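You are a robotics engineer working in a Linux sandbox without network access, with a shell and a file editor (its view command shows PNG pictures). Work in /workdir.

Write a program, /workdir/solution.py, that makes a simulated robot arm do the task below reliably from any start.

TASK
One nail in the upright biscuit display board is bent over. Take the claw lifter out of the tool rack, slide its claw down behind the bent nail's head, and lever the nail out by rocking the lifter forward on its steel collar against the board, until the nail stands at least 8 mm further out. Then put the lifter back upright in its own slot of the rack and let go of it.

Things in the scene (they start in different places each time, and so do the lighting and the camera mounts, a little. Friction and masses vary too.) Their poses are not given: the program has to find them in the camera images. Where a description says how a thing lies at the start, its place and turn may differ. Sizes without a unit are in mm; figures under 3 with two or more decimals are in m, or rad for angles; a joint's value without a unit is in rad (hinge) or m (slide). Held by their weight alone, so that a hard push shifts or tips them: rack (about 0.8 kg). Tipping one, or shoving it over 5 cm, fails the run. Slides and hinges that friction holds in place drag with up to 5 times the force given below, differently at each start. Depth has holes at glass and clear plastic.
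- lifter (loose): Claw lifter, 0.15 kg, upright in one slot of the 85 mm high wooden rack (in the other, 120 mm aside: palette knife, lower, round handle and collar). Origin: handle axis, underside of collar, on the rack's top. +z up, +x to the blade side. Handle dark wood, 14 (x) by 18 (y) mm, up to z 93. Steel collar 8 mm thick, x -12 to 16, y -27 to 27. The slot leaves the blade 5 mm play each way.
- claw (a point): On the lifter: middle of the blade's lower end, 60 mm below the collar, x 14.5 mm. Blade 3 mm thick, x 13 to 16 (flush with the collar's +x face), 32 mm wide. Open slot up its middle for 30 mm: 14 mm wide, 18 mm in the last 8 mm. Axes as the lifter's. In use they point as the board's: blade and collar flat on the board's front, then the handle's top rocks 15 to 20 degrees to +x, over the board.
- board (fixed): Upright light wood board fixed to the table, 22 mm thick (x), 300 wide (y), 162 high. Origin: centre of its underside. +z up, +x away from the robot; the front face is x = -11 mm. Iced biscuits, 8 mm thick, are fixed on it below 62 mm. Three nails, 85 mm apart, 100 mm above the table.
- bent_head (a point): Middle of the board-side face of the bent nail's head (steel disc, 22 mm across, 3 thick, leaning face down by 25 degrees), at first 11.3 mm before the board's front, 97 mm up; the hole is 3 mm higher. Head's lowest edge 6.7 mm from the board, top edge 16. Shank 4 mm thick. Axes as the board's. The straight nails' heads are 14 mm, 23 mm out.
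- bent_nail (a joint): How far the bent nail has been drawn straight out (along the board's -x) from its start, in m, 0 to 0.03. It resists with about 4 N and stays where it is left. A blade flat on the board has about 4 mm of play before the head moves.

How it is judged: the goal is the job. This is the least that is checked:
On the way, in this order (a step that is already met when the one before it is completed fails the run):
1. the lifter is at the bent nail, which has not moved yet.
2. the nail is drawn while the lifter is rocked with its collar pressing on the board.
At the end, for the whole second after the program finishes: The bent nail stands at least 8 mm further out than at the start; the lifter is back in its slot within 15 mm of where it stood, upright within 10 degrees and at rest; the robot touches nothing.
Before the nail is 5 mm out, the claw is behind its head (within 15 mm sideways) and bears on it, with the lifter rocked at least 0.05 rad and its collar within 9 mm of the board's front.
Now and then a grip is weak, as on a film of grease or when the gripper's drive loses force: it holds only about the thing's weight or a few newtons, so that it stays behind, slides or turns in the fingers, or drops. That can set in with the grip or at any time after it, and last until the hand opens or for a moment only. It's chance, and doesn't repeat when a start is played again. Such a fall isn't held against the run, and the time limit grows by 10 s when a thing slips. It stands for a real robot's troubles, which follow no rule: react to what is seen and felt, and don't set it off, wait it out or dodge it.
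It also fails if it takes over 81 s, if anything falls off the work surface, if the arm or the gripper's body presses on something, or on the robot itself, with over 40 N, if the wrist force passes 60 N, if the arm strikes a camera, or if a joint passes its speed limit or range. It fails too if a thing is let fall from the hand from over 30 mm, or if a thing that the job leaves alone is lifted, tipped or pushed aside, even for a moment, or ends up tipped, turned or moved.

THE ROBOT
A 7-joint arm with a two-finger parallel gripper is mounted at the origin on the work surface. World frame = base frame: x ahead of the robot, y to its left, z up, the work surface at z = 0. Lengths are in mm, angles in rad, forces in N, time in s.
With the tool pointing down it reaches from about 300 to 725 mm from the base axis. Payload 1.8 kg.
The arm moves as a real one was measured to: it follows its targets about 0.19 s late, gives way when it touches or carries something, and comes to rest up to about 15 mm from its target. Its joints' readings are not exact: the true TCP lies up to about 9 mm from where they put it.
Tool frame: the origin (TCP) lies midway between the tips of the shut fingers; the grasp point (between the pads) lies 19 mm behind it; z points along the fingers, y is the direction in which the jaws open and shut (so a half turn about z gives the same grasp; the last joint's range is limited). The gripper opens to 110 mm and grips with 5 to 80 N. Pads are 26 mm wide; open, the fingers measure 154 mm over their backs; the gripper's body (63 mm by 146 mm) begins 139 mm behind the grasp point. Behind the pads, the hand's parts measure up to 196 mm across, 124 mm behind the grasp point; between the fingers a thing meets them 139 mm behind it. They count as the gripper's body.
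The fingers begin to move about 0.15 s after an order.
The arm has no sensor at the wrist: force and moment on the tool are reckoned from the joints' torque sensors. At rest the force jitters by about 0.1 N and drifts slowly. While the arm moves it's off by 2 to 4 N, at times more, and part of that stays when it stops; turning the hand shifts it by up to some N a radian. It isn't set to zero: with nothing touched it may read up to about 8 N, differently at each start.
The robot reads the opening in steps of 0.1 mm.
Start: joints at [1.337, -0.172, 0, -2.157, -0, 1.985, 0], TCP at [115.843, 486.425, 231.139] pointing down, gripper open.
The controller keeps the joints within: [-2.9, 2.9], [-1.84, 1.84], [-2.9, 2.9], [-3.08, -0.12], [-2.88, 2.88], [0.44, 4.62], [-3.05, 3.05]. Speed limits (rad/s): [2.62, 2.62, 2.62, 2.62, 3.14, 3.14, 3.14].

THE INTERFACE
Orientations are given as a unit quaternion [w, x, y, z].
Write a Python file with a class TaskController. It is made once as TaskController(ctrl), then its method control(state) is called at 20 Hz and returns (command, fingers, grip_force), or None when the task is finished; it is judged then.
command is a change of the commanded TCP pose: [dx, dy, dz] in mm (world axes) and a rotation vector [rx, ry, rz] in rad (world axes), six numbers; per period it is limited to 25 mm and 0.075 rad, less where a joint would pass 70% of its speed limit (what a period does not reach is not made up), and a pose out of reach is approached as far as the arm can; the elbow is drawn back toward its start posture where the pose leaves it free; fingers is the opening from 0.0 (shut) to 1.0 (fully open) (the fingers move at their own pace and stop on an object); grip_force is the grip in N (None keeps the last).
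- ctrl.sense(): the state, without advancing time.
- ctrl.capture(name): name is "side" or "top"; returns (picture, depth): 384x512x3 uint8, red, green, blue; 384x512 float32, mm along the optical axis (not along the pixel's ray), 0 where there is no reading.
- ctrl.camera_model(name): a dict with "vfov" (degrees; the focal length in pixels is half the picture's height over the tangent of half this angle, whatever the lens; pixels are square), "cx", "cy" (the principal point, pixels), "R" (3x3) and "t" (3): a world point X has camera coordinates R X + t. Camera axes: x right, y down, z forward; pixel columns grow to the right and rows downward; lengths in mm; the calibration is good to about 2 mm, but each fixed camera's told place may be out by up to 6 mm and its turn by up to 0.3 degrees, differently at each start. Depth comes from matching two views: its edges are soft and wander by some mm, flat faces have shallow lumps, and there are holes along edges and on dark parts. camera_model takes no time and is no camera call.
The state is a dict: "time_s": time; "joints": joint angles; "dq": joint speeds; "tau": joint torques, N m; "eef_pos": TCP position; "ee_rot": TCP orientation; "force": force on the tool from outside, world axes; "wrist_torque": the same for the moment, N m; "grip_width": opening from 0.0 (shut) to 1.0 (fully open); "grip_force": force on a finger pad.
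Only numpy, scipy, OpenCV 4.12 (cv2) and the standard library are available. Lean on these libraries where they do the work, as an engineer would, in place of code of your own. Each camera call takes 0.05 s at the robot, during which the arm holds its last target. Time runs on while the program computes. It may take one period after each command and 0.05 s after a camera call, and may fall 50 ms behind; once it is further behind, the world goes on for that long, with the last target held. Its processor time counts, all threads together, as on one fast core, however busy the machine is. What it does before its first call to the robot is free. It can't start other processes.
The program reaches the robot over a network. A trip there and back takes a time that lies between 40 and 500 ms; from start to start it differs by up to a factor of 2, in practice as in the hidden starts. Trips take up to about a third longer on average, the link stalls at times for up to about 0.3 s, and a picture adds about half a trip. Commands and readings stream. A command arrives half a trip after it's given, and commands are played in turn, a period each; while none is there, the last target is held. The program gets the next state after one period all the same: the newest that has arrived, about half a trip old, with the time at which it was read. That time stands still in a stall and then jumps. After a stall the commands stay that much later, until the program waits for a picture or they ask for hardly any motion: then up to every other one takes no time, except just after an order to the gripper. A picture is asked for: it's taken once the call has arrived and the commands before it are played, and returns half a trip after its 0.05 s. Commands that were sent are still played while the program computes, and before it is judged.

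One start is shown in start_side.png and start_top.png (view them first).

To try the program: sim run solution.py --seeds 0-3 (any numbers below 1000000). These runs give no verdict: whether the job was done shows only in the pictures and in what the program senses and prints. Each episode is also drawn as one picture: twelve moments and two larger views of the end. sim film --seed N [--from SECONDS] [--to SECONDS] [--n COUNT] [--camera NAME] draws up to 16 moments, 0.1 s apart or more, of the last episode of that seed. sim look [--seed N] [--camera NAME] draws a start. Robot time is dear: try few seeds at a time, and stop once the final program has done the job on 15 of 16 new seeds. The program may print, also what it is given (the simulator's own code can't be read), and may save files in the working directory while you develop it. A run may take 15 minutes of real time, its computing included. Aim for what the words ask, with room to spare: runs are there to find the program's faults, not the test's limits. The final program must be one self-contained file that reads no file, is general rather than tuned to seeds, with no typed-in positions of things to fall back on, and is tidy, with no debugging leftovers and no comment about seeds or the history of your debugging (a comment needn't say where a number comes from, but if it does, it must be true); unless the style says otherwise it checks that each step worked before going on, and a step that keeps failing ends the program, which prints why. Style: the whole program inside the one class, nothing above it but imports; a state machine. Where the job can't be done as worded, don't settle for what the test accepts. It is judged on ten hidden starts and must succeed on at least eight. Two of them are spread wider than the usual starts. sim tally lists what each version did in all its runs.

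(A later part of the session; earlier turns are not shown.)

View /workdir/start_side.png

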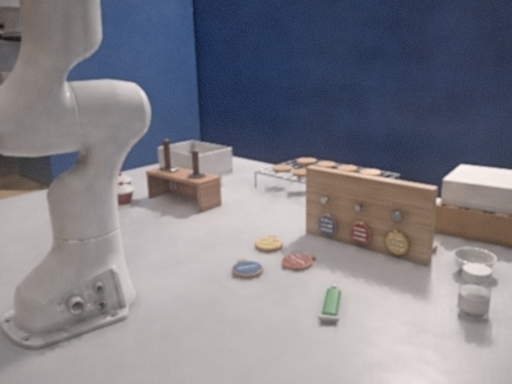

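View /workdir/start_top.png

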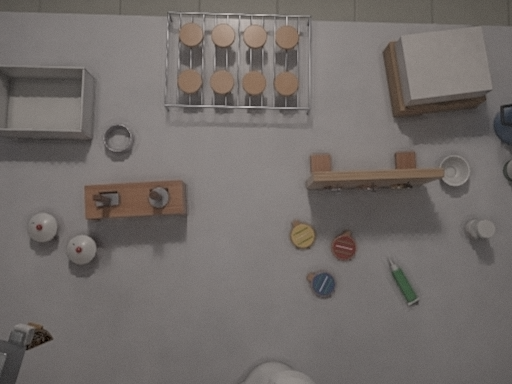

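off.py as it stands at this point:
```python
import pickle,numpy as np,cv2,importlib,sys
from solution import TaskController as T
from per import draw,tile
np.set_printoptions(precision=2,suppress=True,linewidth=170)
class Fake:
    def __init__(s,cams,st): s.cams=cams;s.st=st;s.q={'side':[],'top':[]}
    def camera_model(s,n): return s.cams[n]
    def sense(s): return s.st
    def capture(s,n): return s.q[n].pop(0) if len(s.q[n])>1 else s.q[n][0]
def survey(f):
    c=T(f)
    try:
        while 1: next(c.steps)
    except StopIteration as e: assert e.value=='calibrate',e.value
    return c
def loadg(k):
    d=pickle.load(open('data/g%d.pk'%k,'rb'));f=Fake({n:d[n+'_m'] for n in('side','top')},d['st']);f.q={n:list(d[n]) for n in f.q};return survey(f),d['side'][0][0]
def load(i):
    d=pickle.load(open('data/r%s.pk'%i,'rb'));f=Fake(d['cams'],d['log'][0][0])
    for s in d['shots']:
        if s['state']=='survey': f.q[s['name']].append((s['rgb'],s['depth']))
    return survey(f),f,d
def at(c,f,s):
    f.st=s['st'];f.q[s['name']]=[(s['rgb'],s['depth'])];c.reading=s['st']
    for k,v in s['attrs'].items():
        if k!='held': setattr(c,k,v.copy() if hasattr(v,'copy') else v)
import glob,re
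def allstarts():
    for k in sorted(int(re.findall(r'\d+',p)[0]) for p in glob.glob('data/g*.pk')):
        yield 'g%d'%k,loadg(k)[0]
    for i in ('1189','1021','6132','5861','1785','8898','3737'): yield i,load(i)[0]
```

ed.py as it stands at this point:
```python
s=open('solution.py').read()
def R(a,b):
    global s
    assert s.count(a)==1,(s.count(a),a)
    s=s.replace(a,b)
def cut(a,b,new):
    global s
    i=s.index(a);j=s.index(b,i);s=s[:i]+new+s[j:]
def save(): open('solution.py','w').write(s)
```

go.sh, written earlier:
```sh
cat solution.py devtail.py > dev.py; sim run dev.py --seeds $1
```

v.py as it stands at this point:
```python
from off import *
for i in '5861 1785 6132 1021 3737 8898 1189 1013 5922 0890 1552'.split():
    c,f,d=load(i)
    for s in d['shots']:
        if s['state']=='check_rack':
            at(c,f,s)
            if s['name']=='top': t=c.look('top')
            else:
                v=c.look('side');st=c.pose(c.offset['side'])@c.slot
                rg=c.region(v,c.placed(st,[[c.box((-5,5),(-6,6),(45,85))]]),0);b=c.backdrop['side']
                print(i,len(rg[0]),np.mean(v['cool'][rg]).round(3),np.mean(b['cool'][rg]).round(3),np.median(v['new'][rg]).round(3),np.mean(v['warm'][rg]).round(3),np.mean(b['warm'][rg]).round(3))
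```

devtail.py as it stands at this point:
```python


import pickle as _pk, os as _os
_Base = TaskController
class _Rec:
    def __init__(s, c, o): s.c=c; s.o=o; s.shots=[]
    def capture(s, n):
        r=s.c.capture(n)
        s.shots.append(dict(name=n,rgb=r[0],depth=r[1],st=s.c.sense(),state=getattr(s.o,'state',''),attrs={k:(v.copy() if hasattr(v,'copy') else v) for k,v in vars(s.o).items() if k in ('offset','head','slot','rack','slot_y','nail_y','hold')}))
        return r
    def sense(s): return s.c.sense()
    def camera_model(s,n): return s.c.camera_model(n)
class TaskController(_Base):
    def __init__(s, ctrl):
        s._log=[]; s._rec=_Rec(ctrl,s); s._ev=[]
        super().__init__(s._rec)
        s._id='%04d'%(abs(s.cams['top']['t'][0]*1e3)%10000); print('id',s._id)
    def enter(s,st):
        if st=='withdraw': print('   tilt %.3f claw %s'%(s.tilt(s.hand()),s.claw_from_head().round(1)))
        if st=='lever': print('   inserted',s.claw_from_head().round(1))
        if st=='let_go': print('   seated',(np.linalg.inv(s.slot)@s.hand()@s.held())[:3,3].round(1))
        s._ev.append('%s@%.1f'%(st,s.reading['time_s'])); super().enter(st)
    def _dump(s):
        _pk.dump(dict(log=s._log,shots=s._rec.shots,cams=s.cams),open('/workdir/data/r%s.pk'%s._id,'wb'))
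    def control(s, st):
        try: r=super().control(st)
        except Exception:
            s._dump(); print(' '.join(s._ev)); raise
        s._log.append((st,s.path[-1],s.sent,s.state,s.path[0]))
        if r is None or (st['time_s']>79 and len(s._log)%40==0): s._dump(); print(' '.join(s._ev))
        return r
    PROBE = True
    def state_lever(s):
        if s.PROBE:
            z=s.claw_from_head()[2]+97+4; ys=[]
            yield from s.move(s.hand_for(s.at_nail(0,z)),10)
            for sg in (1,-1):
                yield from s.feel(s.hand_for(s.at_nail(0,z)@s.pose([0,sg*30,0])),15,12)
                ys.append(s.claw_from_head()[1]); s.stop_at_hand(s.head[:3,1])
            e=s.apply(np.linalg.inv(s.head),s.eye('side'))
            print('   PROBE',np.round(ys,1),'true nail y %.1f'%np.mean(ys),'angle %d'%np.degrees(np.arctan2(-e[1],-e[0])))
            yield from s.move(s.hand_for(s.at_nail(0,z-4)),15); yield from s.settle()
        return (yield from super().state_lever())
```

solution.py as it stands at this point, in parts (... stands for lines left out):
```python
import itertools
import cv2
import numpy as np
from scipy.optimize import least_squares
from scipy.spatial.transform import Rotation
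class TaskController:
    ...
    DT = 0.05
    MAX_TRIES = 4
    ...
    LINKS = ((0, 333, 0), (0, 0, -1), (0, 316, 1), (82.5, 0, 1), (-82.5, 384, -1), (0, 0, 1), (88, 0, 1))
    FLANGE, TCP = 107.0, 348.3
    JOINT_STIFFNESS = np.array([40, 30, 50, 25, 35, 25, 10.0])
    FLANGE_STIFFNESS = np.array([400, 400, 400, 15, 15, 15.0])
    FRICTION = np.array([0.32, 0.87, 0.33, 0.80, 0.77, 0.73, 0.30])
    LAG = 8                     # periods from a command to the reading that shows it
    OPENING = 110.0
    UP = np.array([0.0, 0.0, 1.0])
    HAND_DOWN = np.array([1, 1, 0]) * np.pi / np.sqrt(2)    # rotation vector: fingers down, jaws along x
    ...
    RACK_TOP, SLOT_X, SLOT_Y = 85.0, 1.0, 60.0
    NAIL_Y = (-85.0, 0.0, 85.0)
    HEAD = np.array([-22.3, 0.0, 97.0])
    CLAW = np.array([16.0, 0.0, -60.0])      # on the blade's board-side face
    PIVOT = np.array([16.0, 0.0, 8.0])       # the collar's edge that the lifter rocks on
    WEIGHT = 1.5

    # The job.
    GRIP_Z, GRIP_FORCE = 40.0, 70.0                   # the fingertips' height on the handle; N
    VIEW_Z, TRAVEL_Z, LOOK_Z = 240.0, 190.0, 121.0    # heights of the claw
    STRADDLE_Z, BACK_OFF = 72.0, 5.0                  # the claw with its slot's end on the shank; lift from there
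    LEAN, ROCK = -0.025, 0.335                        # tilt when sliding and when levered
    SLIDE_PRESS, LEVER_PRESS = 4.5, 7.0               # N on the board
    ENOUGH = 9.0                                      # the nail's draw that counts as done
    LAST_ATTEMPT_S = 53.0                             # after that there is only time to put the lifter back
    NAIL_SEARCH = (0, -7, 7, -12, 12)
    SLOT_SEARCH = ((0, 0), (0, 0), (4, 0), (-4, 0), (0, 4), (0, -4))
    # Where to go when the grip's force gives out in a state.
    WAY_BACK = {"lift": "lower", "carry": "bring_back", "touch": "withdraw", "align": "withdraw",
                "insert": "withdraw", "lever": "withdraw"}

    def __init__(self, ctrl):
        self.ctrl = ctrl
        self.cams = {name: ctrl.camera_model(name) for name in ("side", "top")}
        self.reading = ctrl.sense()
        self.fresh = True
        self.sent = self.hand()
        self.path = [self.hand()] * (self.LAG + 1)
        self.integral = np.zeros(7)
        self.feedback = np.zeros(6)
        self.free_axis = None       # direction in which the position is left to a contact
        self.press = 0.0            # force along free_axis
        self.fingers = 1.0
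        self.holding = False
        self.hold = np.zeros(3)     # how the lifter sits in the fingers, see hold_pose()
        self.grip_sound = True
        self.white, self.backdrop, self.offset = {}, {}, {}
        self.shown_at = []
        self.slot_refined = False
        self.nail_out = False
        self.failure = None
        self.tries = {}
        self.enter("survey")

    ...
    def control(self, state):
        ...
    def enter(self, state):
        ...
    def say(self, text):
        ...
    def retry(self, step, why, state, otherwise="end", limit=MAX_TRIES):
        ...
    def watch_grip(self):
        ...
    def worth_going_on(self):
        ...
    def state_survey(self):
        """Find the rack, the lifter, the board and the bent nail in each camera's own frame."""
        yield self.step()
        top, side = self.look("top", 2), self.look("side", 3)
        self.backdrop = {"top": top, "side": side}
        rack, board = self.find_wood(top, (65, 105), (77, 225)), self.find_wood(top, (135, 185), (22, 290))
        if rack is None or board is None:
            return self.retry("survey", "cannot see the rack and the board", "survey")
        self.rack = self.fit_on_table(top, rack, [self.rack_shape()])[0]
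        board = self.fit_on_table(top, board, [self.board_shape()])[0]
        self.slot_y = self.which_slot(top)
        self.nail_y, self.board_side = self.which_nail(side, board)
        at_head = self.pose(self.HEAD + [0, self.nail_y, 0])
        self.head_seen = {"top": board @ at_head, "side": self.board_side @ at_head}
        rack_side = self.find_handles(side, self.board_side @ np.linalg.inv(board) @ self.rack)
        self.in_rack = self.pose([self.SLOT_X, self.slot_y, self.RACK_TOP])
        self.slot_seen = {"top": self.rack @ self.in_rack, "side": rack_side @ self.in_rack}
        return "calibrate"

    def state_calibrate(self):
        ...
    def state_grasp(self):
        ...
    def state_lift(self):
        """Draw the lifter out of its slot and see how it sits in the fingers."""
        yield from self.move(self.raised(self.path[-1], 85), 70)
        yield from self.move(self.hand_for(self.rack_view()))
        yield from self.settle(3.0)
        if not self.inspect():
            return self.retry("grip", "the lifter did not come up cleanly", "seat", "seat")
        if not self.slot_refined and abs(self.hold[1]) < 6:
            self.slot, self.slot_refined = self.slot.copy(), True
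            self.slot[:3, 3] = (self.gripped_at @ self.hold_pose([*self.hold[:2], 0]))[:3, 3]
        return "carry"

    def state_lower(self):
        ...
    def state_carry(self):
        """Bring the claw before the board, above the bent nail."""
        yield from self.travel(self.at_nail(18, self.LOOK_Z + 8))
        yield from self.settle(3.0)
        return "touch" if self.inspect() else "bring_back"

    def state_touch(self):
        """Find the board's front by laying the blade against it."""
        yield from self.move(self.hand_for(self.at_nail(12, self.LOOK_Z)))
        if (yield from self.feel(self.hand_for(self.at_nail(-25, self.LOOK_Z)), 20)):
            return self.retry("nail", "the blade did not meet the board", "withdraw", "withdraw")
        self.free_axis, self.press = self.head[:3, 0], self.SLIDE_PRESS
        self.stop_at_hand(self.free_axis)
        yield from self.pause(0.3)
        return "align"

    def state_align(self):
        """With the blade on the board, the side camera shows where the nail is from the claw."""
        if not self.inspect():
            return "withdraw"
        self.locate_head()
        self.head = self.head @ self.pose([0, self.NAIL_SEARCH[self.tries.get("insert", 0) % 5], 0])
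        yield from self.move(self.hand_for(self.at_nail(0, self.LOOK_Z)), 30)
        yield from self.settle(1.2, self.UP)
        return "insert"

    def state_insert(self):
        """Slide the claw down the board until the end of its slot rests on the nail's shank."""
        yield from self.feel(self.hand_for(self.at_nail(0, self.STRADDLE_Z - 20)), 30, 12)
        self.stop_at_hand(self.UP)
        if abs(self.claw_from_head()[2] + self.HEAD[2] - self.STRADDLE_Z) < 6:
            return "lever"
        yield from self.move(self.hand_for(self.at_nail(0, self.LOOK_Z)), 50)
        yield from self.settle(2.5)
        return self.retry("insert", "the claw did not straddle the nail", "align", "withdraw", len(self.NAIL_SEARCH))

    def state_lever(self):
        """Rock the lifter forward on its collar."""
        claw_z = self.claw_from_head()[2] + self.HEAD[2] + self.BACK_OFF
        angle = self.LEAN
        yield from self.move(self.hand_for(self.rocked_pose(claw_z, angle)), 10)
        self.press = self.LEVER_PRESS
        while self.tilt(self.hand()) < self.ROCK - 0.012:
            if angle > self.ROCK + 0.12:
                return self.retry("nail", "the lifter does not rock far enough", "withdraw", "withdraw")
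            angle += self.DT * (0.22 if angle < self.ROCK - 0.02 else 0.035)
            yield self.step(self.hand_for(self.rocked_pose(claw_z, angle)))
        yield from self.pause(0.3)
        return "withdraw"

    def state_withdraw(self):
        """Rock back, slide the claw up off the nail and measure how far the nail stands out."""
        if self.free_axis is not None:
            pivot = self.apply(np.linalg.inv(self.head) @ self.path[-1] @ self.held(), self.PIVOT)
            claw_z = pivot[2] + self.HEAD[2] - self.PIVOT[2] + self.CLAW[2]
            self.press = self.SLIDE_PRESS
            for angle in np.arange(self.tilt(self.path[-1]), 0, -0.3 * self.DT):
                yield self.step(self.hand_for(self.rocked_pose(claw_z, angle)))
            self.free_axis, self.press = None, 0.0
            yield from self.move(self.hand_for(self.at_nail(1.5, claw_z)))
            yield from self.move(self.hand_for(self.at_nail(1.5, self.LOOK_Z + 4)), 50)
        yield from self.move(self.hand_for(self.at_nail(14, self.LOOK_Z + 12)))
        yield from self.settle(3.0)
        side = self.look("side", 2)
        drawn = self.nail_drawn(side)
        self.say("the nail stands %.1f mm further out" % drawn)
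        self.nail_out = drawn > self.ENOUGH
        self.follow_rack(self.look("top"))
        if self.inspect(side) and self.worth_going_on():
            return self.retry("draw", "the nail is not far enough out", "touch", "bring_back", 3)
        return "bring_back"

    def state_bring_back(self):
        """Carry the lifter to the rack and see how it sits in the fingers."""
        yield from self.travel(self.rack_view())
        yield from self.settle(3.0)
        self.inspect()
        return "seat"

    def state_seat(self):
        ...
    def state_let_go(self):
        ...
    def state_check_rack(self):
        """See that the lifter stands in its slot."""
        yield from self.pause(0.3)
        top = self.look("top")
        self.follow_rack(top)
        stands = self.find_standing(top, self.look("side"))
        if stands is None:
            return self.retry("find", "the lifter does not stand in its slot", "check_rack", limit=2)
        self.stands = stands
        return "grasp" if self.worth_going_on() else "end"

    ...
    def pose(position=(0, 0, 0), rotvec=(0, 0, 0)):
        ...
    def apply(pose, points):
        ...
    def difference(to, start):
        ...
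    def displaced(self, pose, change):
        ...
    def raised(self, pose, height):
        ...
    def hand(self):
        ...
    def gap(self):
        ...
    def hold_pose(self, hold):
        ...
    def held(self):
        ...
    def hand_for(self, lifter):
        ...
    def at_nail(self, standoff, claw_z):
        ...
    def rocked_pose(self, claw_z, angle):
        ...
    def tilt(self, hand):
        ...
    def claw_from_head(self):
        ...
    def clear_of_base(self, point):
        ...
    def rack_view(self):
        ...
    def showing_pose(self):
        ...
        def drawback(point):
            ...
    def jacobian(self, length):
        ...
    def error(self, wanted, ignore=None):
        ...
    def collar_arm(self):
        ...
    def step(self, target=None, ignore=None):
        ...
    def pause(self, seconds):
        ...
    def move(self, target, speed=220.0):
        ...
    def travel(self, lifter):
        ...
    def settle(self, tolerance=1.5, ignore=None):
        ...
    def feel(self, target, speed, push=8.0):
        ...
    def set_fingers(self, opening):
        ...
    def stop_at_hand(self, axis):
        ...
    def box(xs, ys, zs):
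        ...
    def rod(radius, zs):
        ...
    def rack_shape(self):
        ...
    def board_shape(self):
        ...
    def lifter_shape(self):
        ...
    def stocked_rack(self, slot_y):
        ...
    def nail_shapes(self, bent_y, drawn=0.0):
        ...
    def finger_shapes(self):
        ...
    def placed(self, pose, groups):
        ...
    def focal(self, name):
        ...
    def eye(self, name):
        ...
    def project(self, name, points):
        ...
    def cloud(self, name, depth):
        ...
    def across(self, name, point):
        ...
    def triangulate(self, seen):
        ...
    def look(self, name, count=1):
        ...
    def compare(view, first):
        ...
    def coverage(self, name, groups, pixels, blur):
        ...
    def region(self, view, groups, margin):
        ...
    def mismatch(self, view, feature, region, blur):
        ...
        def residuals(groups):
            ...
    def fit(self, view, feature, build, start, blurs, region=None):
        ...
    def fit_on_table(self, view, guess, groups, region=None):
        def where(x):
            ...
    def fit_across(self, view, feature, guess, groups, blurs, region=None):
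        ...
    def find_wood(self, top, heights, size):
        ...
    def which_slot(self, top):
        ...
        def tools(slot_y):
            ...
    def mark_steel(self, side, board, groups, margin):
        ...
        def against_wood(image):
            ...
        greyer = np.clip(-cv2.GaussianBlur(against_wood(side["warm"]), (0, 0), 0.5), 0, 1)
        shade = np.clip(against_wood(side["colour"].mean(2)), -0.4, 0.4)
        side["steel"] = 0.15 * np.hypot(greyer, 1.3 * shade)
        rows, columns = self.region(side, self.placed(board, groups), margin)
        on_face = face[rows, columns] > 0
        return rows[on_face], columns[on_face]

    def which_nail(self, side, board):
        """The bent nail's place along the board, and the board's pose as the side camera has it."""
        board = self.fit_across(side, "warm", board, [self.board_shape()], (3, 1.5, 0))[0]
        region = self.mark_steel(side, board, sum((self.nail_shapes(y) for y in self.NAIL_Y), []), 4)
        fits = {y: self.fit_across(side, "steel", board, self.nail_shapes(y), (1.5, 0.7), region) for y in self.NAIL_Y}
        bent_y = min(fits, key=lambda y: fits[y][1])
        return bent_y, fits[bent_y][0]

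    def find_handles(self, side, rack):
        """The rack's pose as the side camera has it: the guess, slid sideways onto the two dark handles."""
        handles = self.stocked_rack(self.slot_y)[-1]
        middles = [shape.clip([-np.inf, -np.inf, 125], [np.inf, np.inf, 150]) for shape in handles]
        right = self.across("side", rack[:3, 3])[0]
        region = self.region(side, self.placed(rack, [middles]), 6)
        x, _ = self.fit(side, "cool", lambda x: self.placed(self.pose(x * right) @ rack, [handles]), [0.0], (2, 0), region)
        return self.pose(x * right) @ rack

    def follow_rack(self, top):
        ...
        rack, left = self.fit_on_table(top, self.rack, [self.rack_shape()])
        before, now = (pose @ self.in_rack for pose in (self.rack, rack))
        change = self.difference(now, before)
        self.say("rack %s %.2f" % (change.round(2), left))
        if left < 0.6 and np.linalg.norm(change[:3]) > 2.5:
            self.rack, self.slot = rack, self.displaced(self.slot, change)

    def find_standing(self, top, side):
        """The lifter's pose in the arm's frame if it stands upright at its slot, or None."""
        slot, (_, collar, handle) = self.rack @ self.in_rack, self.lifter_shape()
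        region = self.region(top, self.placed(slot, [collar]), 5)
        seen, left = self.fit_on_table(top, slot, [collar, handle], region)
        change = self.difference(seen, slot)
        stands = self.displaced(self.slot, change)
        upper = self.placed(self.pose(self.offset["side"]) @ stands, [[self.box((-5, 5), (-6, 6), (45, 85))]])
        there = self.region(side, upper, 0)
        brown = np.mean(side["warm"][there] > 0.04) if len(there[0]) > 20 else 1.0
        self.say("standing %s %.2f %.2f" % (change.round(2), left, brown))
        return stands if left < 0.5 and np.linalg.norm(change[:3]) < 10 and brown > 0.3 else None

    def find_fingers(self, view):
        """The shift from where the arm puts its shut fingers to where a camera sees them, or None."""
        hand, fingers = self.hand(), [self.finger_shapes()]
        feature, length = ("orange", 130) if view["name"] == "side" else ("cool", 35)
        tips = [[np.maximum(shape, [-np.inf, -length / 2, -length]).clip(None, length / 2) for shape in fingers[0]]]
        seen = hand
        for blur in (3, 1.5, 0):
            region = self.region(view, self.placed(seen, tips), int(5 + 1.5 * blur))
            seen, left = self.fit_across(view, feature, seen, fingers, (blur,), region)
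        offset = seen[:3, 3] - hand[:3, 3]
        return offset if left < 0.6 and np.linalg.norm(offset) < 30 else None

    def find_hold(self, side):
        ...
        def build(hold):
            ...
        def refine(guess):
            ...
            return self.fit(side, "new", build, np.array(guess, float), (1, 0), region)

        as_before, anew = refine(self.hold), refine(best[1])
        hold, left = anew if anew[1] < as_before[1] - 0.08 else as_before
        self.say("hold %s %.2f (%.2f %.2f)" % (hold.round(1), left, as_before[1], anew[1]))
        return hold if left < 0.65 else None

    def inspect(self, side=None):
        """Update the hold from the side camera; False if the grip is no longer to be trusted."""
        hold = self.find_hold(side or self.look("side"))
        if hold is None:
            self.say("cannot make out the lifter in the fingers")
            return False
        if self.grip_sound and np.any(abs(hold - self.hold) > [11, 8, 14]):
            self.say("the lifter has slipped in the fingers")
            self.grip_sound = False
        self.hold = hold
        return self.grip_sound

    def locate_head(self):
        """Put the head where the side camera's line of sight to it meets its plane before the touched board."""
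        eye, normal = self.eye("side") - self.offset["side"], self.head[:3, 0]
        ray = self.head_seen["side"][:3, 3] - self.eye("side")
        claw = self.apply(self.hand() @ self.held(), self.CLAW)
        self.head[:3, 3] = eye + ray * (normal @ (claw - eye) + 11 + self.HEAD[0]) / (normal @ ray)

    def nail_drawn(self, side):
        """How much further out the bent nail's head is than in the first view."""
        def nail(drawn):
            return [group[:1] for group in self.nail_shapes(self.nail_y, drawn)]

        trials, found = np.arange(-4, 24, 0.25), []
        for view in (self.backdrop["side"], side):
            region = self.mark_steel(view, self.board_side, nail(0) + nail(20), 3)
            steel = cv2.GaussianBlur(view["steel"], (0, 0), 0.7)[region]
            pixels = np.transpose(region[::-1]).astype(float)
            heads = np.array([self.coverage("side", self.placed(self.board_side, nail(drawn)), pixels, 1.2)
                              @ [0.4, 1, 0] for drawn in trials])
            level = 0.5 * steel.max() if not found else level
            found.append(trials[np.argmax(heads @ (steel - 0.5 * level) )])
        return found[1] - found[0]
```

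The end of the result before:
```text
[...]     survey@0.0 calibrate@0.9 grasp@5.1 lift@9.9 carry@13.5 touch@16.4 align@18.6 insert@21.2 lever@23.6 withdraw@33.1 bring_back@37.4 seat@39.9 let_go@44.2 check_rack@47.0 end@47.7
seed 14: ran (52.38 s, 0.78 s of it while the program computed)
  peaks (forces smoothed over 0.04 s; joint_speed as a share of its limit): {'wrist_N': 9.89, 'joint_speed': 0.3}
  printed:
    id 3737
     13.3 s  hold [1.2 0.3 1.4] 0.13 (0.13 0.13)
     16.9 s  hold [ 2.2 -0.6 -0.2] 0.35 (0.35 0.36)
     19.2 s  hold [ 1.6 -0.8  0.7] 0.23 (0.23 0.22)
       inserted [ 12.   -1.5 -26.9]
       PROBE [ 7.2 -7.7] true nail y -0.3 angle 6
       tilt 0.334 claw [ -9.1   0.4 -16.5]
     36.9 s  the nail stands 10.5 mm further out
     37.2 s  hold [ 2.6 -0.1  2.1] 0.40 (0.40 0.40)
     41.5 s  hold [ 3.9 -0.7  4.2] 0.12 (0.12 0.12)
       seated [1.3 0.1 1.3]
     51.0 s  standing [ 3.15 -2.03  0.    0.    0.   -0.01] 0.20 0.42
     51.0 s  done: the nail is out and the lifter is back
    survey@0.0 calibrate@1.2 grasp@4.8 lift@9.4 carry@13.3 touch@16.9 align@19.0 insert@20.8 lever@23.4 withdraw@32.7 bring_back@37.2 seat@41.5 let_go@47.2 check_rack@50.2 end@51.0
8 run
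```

```bash
cd /workdir; cat > v4.py <<'E'
from off import *
for i in '3737 1189 6607 1785 0728 6948 5861 8134'.split():
    c,f,d=load(i);c.say=lambda t:0;S=d['shots'];L=d['log']
    s=[s for s in S if s['state']=='lift'][0];at(c,f,s);H=c.find_hold(c.look('side'));off=dict(c.offset);hd=c.triangulate(c.head_seen);inv=np.linalg.inv(hd)
    side=c.backdrop['side'];bt=c.head_seen['top']@c.pose(-c.HEAD-[0,c.nail_y,0]);sil=c.apply(c.fit_across(side,'warm',bt,[c.board_shape()],(3,1.5,0))[0],c.HEAD+[0,c.nail_y,0])
    k0=[k for k,l in enumerate(L) if l[3]=='lever'][0];P=[]
    c.hold=H
    for l in L[k0:k0+260]:
        c.reading=l[0]
        if c.tilt(c.hand())>.02 or l[3]!='lever':break
        P.append(c.apply(inv@c.hand()@c.held(),[16,0,-34]))
    P=np.array(P);ty=(P[:,1].max()+P[:,1].min())/2;tz=P[0,2]+4-3   # head centre height by touch
    s=[s for s in S if s['state']=='align'][0];at(c,f,s);c.hold=H;c.offset=off;v=c.look('side')
    e=c.apply(inv,c.eye('side'));ang=np.degrees(np.arctan2(-e[1],-e[0]))
    ey=c.eye('top')-off['top'];r=c.head_seen['top'][:3,3]-c.eye('top');top=c.apply(inv,ey+r*(hd[2,3]-ey[2])/r[2])
    hand=c.pose(off['side'])@c.hand();lf=hand@c.held();sh=c.lifter_shape();o=[]
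    claw=c.apply(inv@c.hand()@c.held(),c.CLAW)
    for name,G,RG in(('all',sh,sh[:2]),('blade',sh,[[c.box((13,16),(-16,16),(-60,-22))]])):
        rg=c.region(v,c.placed(lf,RG),5);p,left=c.fit_across(v,'new',lf,G,(1,0),rg);dd=(p-lf)[:3,3]
        for hs in (c.head_seen['side'][:3,3],sil):
            eye=c.eye('side')-off['side']-dd;ray=hs-c.eye('side');n=hd[:3,0];q=eye+ray*(n@(c.apply(hd,claw)-eye)-11.3)/(n@ray);q=c.apply(inv,q);o.append((q[1]-ty,q[2]-tz))
        if name=='all':d0=c.across('side',lf[:3,3])@dd
    o=np.array(o);print(i,'ang %2d'%ang,'err y: tri %.1f top %.1f'%(-ty,top[1]-ty),'side(all/nail,all/sil,blade/nail,blade/sil)',o[:,0].round(1),'| z tri %.1f'%-tz,o[:,1].round(1),'x %.1f'%(claw[0]-11.3),'shift',d0.round(1),'play %.1f'%np.ptp(P[:,1]))
E
OMP_NUM_THREADS=1 python3 v4.py
```

```text
3737 ang  6 err y: tri 3.2 top 5.3 side(all/nail,all/sil,blade/nail,blade/sil) [ 0.2 -0.7  0.2 -0.7] | z tri -2.0 [ 0.  -0.8  1.   0.2] x -7.6 shift [ 0.1 -0.9] play 15.3
1189 ang 31 err y: tri 3.9 top 5.7 side(all/nail,all/sil,blade/nail,blade/sil) [-1.3 -1.  -1.2 -1. ] | z tri -4.1 [-3.8 -3.6 -1.7 -1.4] x -4.7 shift [ 0.2 -2.3] play 13.9
6607 ang 50 err y: tri 1.2 top 1.6 side(all/nail,all/sil,blade/nail,blade/sil) [-4.7 -2.5 -5.  -2.7] | z tri -3.2 [-0.3 -2.  -3.8 -5.5] x -2.0 shift [-1.5  0.9] play 13.8
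1785 ang 53 err y: tri 5.2 top 8.2 side(all/nail,all/sil,blade/nail,blade/sil) [-2.8 -1.2 -6.5 -4.9] | z tri -2.4 [ 1.5  2.  -3.2 -2.8] x -0.1 shift [0.9 1.4] play 16.7
0728 ang 56 err y: tri 5.6 top 7.0 side(all/nail,all/sil,blade/nail,blade/sil) [-5.3 -0.2 -5.1 -0.1] | z tri -2.9 [-0.6  1.5 -0.2  1.9] x -4.9 shift [ 0.9 -2.4] play 14.9
6948 ang 59 err y: tri 5.1 top 6.0 side(all/nail,all/sil,blade/nail,blade/sil) [-4.7  1.2 -6.4 -0.5] | z tri -6.3 [ -3.   -5.5 -10.1 -12.7] x -1.9 shift [-1.3  0.2] play 15.4
5861 ang 62 err y: tri 3.7 top 3.9 side(all/nail,all/sil,blade/nail,blade/sil) [ -6.6  -3.2 -10.2  -6.7] | z tri -3.5 [  0.4   1.4 -18.4 -17.4] x -2.7 shift [-1.9  0.6] play 13.0
8134 ang 70 err y: tri 3.6 top 3.6 side(all/nail,all/sil,blade/nail,blade/sil) [-11.1  -8.3 -15.6 -12.8] | z tri -2.4 [ 1.3  5.7 -3.5  1. ] x -1.2 shift [-3.7 -1. ] play 12.8
```

```bash
cd /workdir; python3 - <<'E'
from ed import *
cut("        self.nail_y, self.board_side = self.which_nail","        self.in_rack =",'''        self.board_seen = {"top": board,
                           "side": self.fit_across(side, "warm", board, [self.board_shape()], (3, 1.5, 0))[0]}
        self.nails = self.rank_nails(side)
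        self.choose_nail()
        rack_side = self.find_handles(side, self.board_side @ np.linalg.inv(board) @ self.rack)
''')
cut("    def which_nail","    def find_handles",'''    def rank_nails(self, side):
        """Each nail's place along the board, the likeliest to be bent first, with the board's pose if it is."""
        board = self.board_seen["side"]
        region = self.mark_steel(side, board, sum((self.nail_shapes(y) for y in self.NAIL_Y), []), 4)
        fits = {y: self.fit_across(side, "steel", board, self.nail_shapes(y), (1.5, 0.7), region) for y in self.NAIL_Y}
        return [(y, fits[y][0]) for y in sorted(fits, key=lambda y: fits[y][1])]

    def choose_nail(self):
        """Take the next nail of the ranking as the bent one."""
        self.nail_y, self.board_side = self.nails.pop(0)
        at_head = self.pose(self.HEAD + [0, self.nail_y, 0])
        self.head_seen = {"top": self.board_seen["top"] @ at_head,
                          "side": (self.board_seen["side"] + self.board_side) / 2 @ at_head}

''')
cut("    def inspect","    def nail_drawn",'''    def inspect(self, side, facing=False):
        """Whether the grip is still to be trusted. A slip, or a view of the blade's face, updates the hold."""
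        hold = self.find_hold(side)
        if hold is None:
            self.say("cannot make out the lifter in the fingers")
            return False
        ends = [self.apply(self.hand() @ self.hold_pose(h), [self.PIVOT, self.CLAW]) for h in (hold, self.hold)]
        moved = np.linalg.norm((ends[0] - ends[1]) @ self.across("side", ends[0][0]).T, axis=1).max()
        if self.grip_sound and moved > self.SLIP:
            self.say("the lifter has slipped %.0f mm in the fingers" % moved)
            self.grip_sound = False
        if facing or moved > self.SLIP:
            self.hold = hold
        return self.grip_sound

    def locate_head(self, side):
        """The head's pose, with the claw on the board and in the side camera's view.

        The touch gives the head's plane, and the line of sight, taken relative to the lifter, the place
        in it. The more that line grazes the board, the more the two cameras' joint estimate counts instead.
        """
        rough, lifter, shape = self.triangulate(self.head_seen), self.hand() @ self.held(), self.lifter_shape()
        guess = self.pose(self.offset["side"]) @ lifter
        region = self.region(side, self.placed(guess, shape[:2]), 5)
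        seen = self.fit_across(side, "new", guess, shape, (1, 0), region)[0]
        eye = self.apply(np.linalg.inv(rough), self.eye("side") - (seen - lifter)[:3, 3])
        ray = (self.head_seen["side"][:3, 3] - self.eye("side")) @ rough[:3, :3]
        depth = self.apply(np.linalg.inv(rough) @ lifter, self.CLAW)[0] + 11 + self.HEAD[0]
        _, aside, above = eye + ray * (depth - eye[0]) / ray[0]
        weight = 1 / (1 + (np.linalg.norm(ray[:2]) / ray[0]) ** 4 / 16)
        return rough @ self.pose([depth, weight * aside, 0.6 * above])

''')
R("    ENOUGH = 9.0 ","    SLIP = 10.0                                       # a shift in the fingers beyond the camera's errors\n    ENOUGH = 9.0 ")
R('''        if not self.inspect():
            return self.retry("grip"''','''        if not self.inspect(self.look("side"), facing=True):
            return self.retry("grip"''')
cut("        if not self.slot_refined and",'        return "carry"','''        if not self.slot_refined and abs(self.hold[1]) < 6:
            shift = self.apply(self.gripped_at @ self.held(), self.CLAW) - self.apply(self.slot, self.CLAW)
            self.slot, self.slot_refined = self.pose(shift) @ self.slot, True
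''')
R('"touch" if self.inspect() else','"touch" if self.inspect(self.look("side")) else')
R('''        if not self.inspect():
            return "withdraw"
        self.locate_head()
        self.head = self.head @ self.pose([0, self.NAIL_SEARCH[self.tries.get("insert", 0) % 5], 0])
''','''        side = self.look("side")
        if not self.inspect(side):
            return "withdraw"
        self.head = self.locate_head(side) @ self.pose([0, self.NAIL_SEARCH[self.tries.get("insert", 0)], 0])
''')
R('''        self.inspect()
        return "seat"''','''        self.inspect(self.look("side"), facing=True)
        return "seat"''')
R("if abs(self.claw_from_head()[2] + self.HEAD[2] - self.STRADDLE_Z) < 6:","if -5.5 < self.claw_from_head()[2] + self.HEAD[2] - self.STRADDLE_Z < 14:")
R('''        yield from self.pause(0.3)
        return "withdraw"''','''        yield from self.pause(0.3)
        self.levered = True
        return "withdraw"''')
R('''        self.free_axis, self.press = self.head[:3, 0], self.SLIDE_PRESS
''','''        self.free_axis, self.press = self.head[:3, 0], self.SLIDE_PRESS
''')
R("        self.nail_out = False\n","        self.levered = self.nail_out = False\n")
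cut('        self.nail_out = drawn >',"    def state_bring_back",'''        sound = self.inspect(side)
        full_stroke, self.levered = self.levered and sound, False
        self.nail_out = drawn > (self.MOVED if full_stroke else self.ENOUGH)
        self.follow_rack(self.look("top"))
        if not (self.worth_going_on() and sound):
            return "bring_back"
        if full_stroke and self.nails:
            self.choose_nail()
            self.head = self.triangulate(self.head_seen)
            self.tries["insert"] = 0
        return self.retry("draw", "the nail is not far enough out", "touch", "bring_back")

''')
R("    ENOUGH = 9.0                                      # the nail's draw that counts as done\n","    MOVED, ENOUGH = 5.0, 10.0                         # the draw to be seen after a full stroke, and without one\n")
R("        stands = self.find_standing(top, self.look(\"side\"))","        stands = self.find_standing(top)")
cut("    def find_standing","    def find_fingers",'''    def find_standing(self, top):
        """The lifter's pose in the arm's frame if its collar lies on the rack at its slot, or None."""
        slot, (_, collar, handle) = self.rack @ self.in_rack, self.lifter_shape()
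        region = self.region(top, self.placed(slot, [collar]), 5)
        seen, left = self.fit_on_table(top, slot, [collar, handle], region)
        on_collar = top["warm"][self.region(top, self.placed(seen, [collar]), 0)]
        steel = np.mean(on_collar < 0.65 * np.percentile(top["warm"][region], 70)) if len(on_collar) else 0
        change = self.difference(seen, slot)
        self.say("standing %s %.2f %.2f" % (change.round(2), left, steel))
        if left < 0.7 and steel > 0.25 and np.linalg.norm(change[:3]) < 10:
            return self.displaced(self.slot, change)
        return None

''')
save()
E
cat > v.py <<'E'
from off import *
for i in '5861 1785 6132 1021 3737 8898 1189 1013 5922 0890 1552 0728 8134 6607 6948'.split():
    c,f,d=load(i);seen=set()
    for s in d['shots']:
        if s['state'] in('check_rack','withdraw') and s['name']=='top' and s['state'] not in seen:
            seen.add(s['state']);at(c,f,s);print(i,s['state'][:5],end='');c.find_standing(c.look('top'))
L=pickle.load(open('lab.pk','rb'));o=[]
for i,c in allstarts():
    c.say=lambda t:o.append([float(x) for x in t.split()[-2:]]);c.slot=c.rack
    if c.nail_y!=L[i] or c.find_standing(c.backdrop['top']) is None: print('BAD',i)
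print(np.min(o,0),np.max(o,0))
E
OMP_NUM_THREADS=1 python3 v.py; sim tally
```

```text
5861 withd 43.6 s  standing [-0.37  5.03  0.    0.    0.   -0.3 ] 0.40 0.00
5861 check 75.3 s  standing [ 1.15  1.71  0.    0.    0.   -0.02] 0.19 0.87
1785 withd 37.8 s  standing [ 6.34 -3.96  0.    0.    0.   -0.43] 0.91 0.01
1785 check 49.1 s  standing [3.02 1.41 0.   0.   0.   0.  ] 0.14 0.82
6132 withd 30.6 s  standing [ -0.19 -13.52   0.     0.     0.    -0.19] 0.95 0.00
6132 check 42.8 s  standing [0.96 2.42 0.   0.   0.   0.03] 0.14 0.85
1021 withd 29.1 s  standing [ 12.49 -12.45   0.     0.     0.    -0.26] 0.75 0.00
1021 check 42.5 s  standing [ 1.79 -1.88  0.    0.    0.   -0.03] 0.49 0.58
3737 withd 37.2 s  standing [-0.07  3.8   0.    0.    0.    0.07] 0.95 0.00
3737 check 50.7 s  standing [ 3.15 -2.03  0.    0.    0.   -0.01] 0.20 0.80
8898 withd 29.5 s  standing [  2.22 -27.34   0.     0.     0.     0.01] 0.92 0.00
8898 check 41.7 s  standing [2.33 3.45 0.   0.   0.   0.01] 0.13 0.78
1189 withd 43.9 s  standing [11.14 -1.43  0.    0.    0.    0.13] 0.43 0.32
1189 check 55.9 s  standing [ 4.48 -1.2   0.    0.    0.   -0.02] 0.13 0.80
1013 withd 33.1 s  standing [12.54  2.5   0.    0.    0.   -0.09] 0.94 0.04
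1013 check 45.7 s  standing [ 2.97  1.59  0.    0.    0.   -0.  ] 0.22 0.80
5922 withd 29.4 s  standing [11.69 -9.81  0.    0.    0.   -0.24] 0.73 0.01
5922 check 41.5 s  standing [4.48 2.24 0.   0.   0.   0.02] 0.16 0.76
0890 withd 30.6 s  standing [  2.41 -21.19   0.     0.     0.    -0.69] 0.92 0.01
0890 check 43.4 s  standing [ 3.96  2.38  0.    0.    0.   -0.02] 0.37 0.71
1552 withd 31.3 s  standing [ 9.26 -3.04  0.    0.    0.   -0.02] 0.24 0.30
1552 check 42.8 s  standing [3.13 2.04 0.   0.   0.   0.03] 0.11 0.84
0728 withd 38.5 s  standing [  7.68 -10.87   0.     0.     0.    -0.18] 0.55 0.00
0728 check 50.4 s  standing [ 1.67 -1.99  0.    0.    0.    0.  ] 0.11 0.79
8134 withd 61.8 s  standing [  9.85 -16.85   0.     0.     0.     0.09] 0.14 0.31
8134 check 73.6 s  standing [ 1.92 -0.32  0.    0.    0.   -0.02] 0.16 0.84
6607 withd 35.3 s  standing [ 9.45 -6.84  0.    0.    0.   -0.24] 0.71 0.00
6607 check 46.4 s  standing [ 0.05  4.43  0.    0.    0.   -0.02] 0.17 0.72
6948 withd 37.4 s  standing [0. 0. 0. 0. 0. 0.] 1.00 0.00
6948 check 47.5 s  standing [ 3.19 -0.71  0.    0.    0.    0.  ] 0.08 0.92
[0.1  0.64] [0.5  0.95]
version 1, grab.py: 8 runs, on seeds 0-7; peak wrist force 0 N, highest fall 0 mm, largest shift of a thing to be left alone 0 mm
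version 2, ex1.py: 1 runs, on seeds 0; peak wrist force 2 N, highest fall 0 mm, largest shift of a thing to be left alone 0 mm
version 3, dev.py: 1 runs, on seeds 0; peak wrist force 9 N, highest fall 0 mm, largest shift of a thing to be left alone 2 mm
version 4, dev.py: 6 runs, on seeds 1-6; peak wrist force 10 N, highest fall 0 mm, largest shift of a thing to be left alone 4 mm
version 5, dev.py: 4 runs, on seeds 3,5-7; peak wrist force 8 N, highest fall 0 mm, largest shift of a thing to be left alone 5 mm
version 6, dev.py: 8 runs, on seeds 7-14; peak wrist force 40 N, highest fall 0 mm, largest shift of a thing to be left alone 6 mm
version 7, grab.py: 32 runs, on seeds 100-131; peak wrist force 0 N, highest fall 0 mm, largest shift of a thing to be left alone 0 mm
version 8, dev.py: 8 runs, on seeds 8,11-12,14,101,118,123,131; peak wrist force 17 N, highest fall 0 mm, largest shift of a thing to be left alone 4 mm
The program as it stands hasn't run.
```

```bash
cd /workdir; sed -i 's/steel > 0.25/steel > 0.45/' solution.py; sed -i 's/PROBE = True/PROBE = False/' devtail.py
cat > v.py <<'E'
from off import *
A=[]
for i in sys.argv[1:]:
    c,f,d=load(i);s=[s for s in d['shots'] if s['state']=='check_rack' and s['name']=='top'][-1];at(c,f,s);v=c.look('top');b=c.backdrop['top']
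    g=lambda v:np.log(v['colour'].mean(2)+.05);D=g(v)-g(b);D-=cv2.GaussianBlur(D,(0,0),3)
    A.append(cv2.resize((128+D*400).clip(0,255).astype('u1')[60:300,20:330],None,fx=2,fy=2)[...,None].repeat(3,2))
tile('a.png',A,3)
E
OMP_NUM_THREADS=1 python3 v.py 1552 5922 0890 1189 3737 8898; sh go.sh 11,131,200-205 | grep -v "drawn,\| rack \["
```

View /workdir/a.png

```text
seed 11: ran (41.62 s, 0.87 s of it while the program computed)
  peaks (forces smoothed over 0.04 s; joint_speed as a share of its limit): {'wrist_N': 13.95, 'joint_speed': 0.33}
  printed:
    id 5861
     12.9 s  hold [ 0.7 -1.   2.3] 0.10 (0.10 0.10)
     15.6 s  hold [ 4.2 -0.5  8.4] 0.38 (0.38 0.45)
     17.9 s  hold [ 1.  -1.5  9.7] 0.30 (0.30 0.28)
       inserted [ 11.3  -0.7 -25.7]
       tilt 0.332 claw [-13.5  -2.8 -15.1]
     28.5 s  the nail stands 7.8 mm further out
     28.5 s  hold [ 1.8 -1.8  8.4] 0.28 (0.28 0.28)
     32.0 s  hold [ 0.7 -0.9  3.5] 0.10 (0.10 0.10)
       seated [0.7 1.2 0.4]
     40.2 s  standing [ 2.78  4.57  0.    0.    0.   -0.03] 0.21 0.84
     40.2 s  done: the nail is out and the lifter is back
    survey@0.0 calibrate@1.0 grasp@4.7 lift@9.1 carry@12.9 touch@15.6 align@17.7 insert@19.1 lever@21.5 withdraw@24.5 bring_back@28.9 seat@32.0 let_go@36.7 check_rack@39.6 end@40.2
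seed 131: ran (42.98 s, 0.88 s of it while the program computed)
  peaks (forces smoothed over 0.04 s; joint_speed as a share of its limit): {'wrist_N': 12.61, 'joint_speed': 0.37}
  printed:
    id 8134
     12.6 s  hold [ 1.2 -0.7  2.8] 0.18 (0.18 0.17)
     16.1 s  hold [8.3 0.9 5.8] 0.15 (0.15 0.15)
     18.5 s  hold [ 6.2 -2.4 11.9] 0.19 (0.19 0.19)
       inserted [ 11.3  -0.5 -27.6]
       tilt 0.335 claw [-13.9  -4.1 -17.7]
     29.3 s  the nail stands 6.2 mm further out
     29.3 s  hold [ 8.2 -0.1  4.3] 0.17 (0.17 0.17)
     33.3 s  hold [ 2.5 -0.8  2.7] 0.17 (0.17 0.17)
       seated [0.4 0.3 0.4]
     41.5 s  standing [ 1.78  2.41  0.    0.    0.   -0.02] 0.19 0.86
     41.5 s  done: the nail is out and the lifter is back
    survey@0.0 calibrate@1.2 grasp@4.8 lift@9.0 carry@12.6 touch@16.1 align@18.3 insert@19.5 lever@22.0 withdraw@25.1 bring_back@29.7 seat@33.3 let_go@38.0 check_rack@41.0 end@41.5
seed 200: ran (44.91 s, 0.82 s of it while the program computed)
  peaks (forces smoothed over 0.04 s; joint_speed as a share of its limit): {'wrist_N': 11.91, 'joint_speed': 0.43}
  printed:
    id 4222
     12.9 s  hold [ 1.  -1.1  1.3] 0.14 (0.14 0.13)
     17.2 s  hold [ 1.3 -1.1  2.1] 0.28 (0.28 0.27)
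     19.6 s  hold [3.3 0.6 1.1] 0.33 (0.33 0.31)
       inserted [ 11.8  -0.3 -26.3]
       tilt 0.334 claw [-12.5  -0.2 -13.7]
     30.2 s  the nail stands 11.0 mm further out
     30.2 s  hold [ 2.9 -0.2  0.8] 0.28 (0.28 0.28)
     34.7 s  hold [-0.2 -0.8  1.7] 0.13 (0.13 0.13)
       seated [ 1.4  0.  -0.1]
     43.5 s  standing [ 1.86  3.01  0.    0.    0.   -0.01] 0.37 0.66
     43.5 s  done: the nail is out and the lifter is back
    survey@0.0 calibrate@1.1 grasp@4.7 lift@9.3 carry@12.9 touch@17.2 align@19.3 insert@20.3 lever@22.8 withdraw@25.9 bring_back@30.6 seat@34.7 let_go@39.5 check_rack@42.7 end@43.5
seed 201: ran (45.04 s, 0.86 s of it while the program computed)
  peaks (forces smoothed over 0.04 s; joint_speed as a share of its limit): {'wrist_N': 10.22, 'joint_speed': 0.3}
  printed:
    id 2980
      5.7 s  cannot see the fingers in the top camera
     16.6 s  hold [-3.6 -1.5  1.4] 0.10 (0.10 0.10)
     19.4 s  hold [-2.5 -1.6  2.3] 0.17 (0.17 0.17)
     21.8 s  hold [-2.2  1.1  3.8] 0.22 (0.22 0.22)
       inserted [ 11.5  -0.4 -30. ]
       tilt 0.332 claw [-12.2  -1.5 -18.7]
     32.8 s  the nail stands 10.5 mm further out
     32.8 s  hold [-2.5 -1.6  4. ] 0.20 (0.20 0.20)
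     35.9 s  hold [-3.7 -1.3  0.9] 0.09 (0.09 0.09)
       seated [ 1.9  0.3 -0.5]
     43.6 s  standing [ 3.45  0.7   0.    0.    0.   -0.02] 0.09 0.81
     43.6 s  done: the nail is out and the lifter is back
    survey@0.0 calibrate@1.2 calibrate@5.7 grasp@8.5 lift@13.0 carry@16.6 touch@19.4 align@21.6 insert@23.0 lever@25.6 withdraw@28.6 bring_back@33.3 seat@35.9 let_go@40.1 check_rack@43.0 end@43.6
seed 202: ran (43.89 s, 0.88 s of it while the program computed)
  peaks (forces smoothed over 0.04 s; joint_speed as a share of its limit): {'wrist_N': 10.28, 'joint_speed': 0.34}
  printed:
    id 3826
     13.4 s  hold [ 2.5 -0.4  0.8] 0.39 (0.39 0.39)
     16.4 s  hold [5.7 3.3 3.7] 0.19 (0.19 0.19)
     18.9 s  hold [ 3.4  2.1 11. ] 0.21 (0.21 0.20)
       inserted [ 11.6   0.3 -26. ]
       tilt 0.334 claw [-13.1  -4.7 -14.4]
     30.7 s  the nail stands 12.2 mm further out
     30.7 s  hold [3.9 1.  5.1] 0.23 (0.23 0.23)
     34.6 s  hold [ 3.  -1.1 -0.2] 0.39 (0.39 0.39)
       seated [1.5 0.9 0.7]
     42.4 s  standing [3.21 2.63 0.   0.   0.   0.01] 0.18 0.80
     42.4 s  done: the nail is out and the lifter is back
    survey@0.0 calibrate@0.9 grasp@5.1 lift@9.8 carry@13.4 touch@16.4 align@18.7 insert@21.0 lever@23.7 withdraw@26.6 bring_back@31.1 seat@34.6 let_go@39.1 check_rack@42.0 end@42.4
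seed 203: ran (45.2 s, 0.8 s of it while the program computed)
  peaks (forces smoothed over 0.04 s; joint_speed as a share of its limit): {'wrist_N': 16.42, 'joint_speed': 0.33}
  printed:
    id 3654
     14.8 s  hold [ 4.5 -3.7  0.3] 0.18 (0.18 0.17)
     18.2 s  hold [-1.  -0.9  2.6] 0.24 (0.24 0.25)
     20.1 s  hold [-1.8 -3.3  3.7] 0.25 (0.25 0.24)
       inserted [ 11.8   0.2 -23.1]
       tilt 0.345 claw [-13.2  -1.2 -10.4]
     31.1 s  the nail stands 12.5 mm further out
     31.1 s  hold [-1.  -2.8  2.1] 0.24 (0.24 0.24)
     34.9 s  hold [ 2.3 -2.4  1.5] 0.16 (0.16 0.15)
       seated [ 1.1 -0.  -0.7]
     43.8 s  standing [2.02 5.33 0.   0.   0.   0.04] 0.23 0.87
     43.8 s  done: the nail is out and the lifter is back
    survey@0.0 calibrate@1.4 grasp@5.6 lift@10.2 carry@14.8 touch@18.2 align@19.8 insert@20.4 lever@22.9 withdraw@25.9 bring_back@31.6 seat@34.9 let_go@40.0 check_rack@43.0 end@43.8
seed 204: ran (44.13 s, 0.82 s of it while the program computed)
  peaks (forces smoothed over 0.04 s; joint_speed as a share of its limit): {'wrist_N': 13.17, 'joint_speed': 0.3}
  printed:
    id 3186
     13.5 s  hold [ 1.4 -2.9  0.4] 0.14 (0.14 0.14)
     16.5 s  hold [-4.6 -3.1  6. ] 0.33 (0.33 0.41)
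     18.9 s  hold [-2.5 -0.9  5. ] 0.30 (0.30 0.30)
       inserted [ 11.3   0.4 -22.9]
       tilt 0.332 claw [-13.2  -2.2 -12.6]
     29.5 s  the nail stands 11.5 mm further out
     29.5 s  hold [-4.8 -1.9  7.8] 0.35 (0.35 0.35)
     33.4 s  hold [ 1.  -3.3 -0. ] 0.15 (0.15 0.15)
       seated [0.7 0.1 0.2]
     42.7 s  standing [ 2.24  3.29  0.    0.    0.   -0.01] 0.19 0.71
     42.7 s  done: the nail is out and the lifter is back
    survey@0.0 calibrate@1.0 grasp@4.5 lift@8.8 carry@13.5 touch@16.5 align@18.7 insert@20.1 lever@22.5 withdraw@25.5 bring_back@29.9 seat@33.4 let_go@39.1 check_rack@42.1 end@42.7
seed 205: ran (43.45 s, 0.81 s of it while the program computed)
  peaks (forces smoothed over 0.04 s; joint_speed as a share of its limit): {'wrist_N': 12.99, 'joint_speed': 0.41}
  printed:
    id 2440
     13.6 s  hold [-5.2 -1.   2.7] 0.12 (0.12 0.12)
     16.7 s  hold [-6.8 -0.1  4. ] 0.32 (0.32 0.32)
     19.1 s  hold [-6.4 -2.   3.5] 0.25 (0.25 0.29)
       inserted [ 11.6   0.3 -24.7]
       tilt 0.341 claw [-13.1  -1.5 -12.7]
     30.0 s  the nail stands 13.0 mm further out
     30.0 s  hold [-5.4 -0.6  2.9] 0.34 (0.34 0.34)
     33.6 s  hold [-4.6 -1.2  2.9] 0.13 (0.13 0.13)
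       seated [0.7 0.9 0.6]
     42.0 s  standing [ 3.66  2.2   0.    0.    0.   -0.03] 0.39 0.80
     42.0 s  done: the nail is out and the lifter is back
    survey@0.0 calibrate@1.1 grasp@5.4 lift@9.9 carry@13.6 touch@16.7 align@18.9 insert@20.3 lever@22.8 withdraw@25.8 bring_back@30.4 seat@33.6 let_go@38.3 check_rack@41.4 end@42.0
8 run
```

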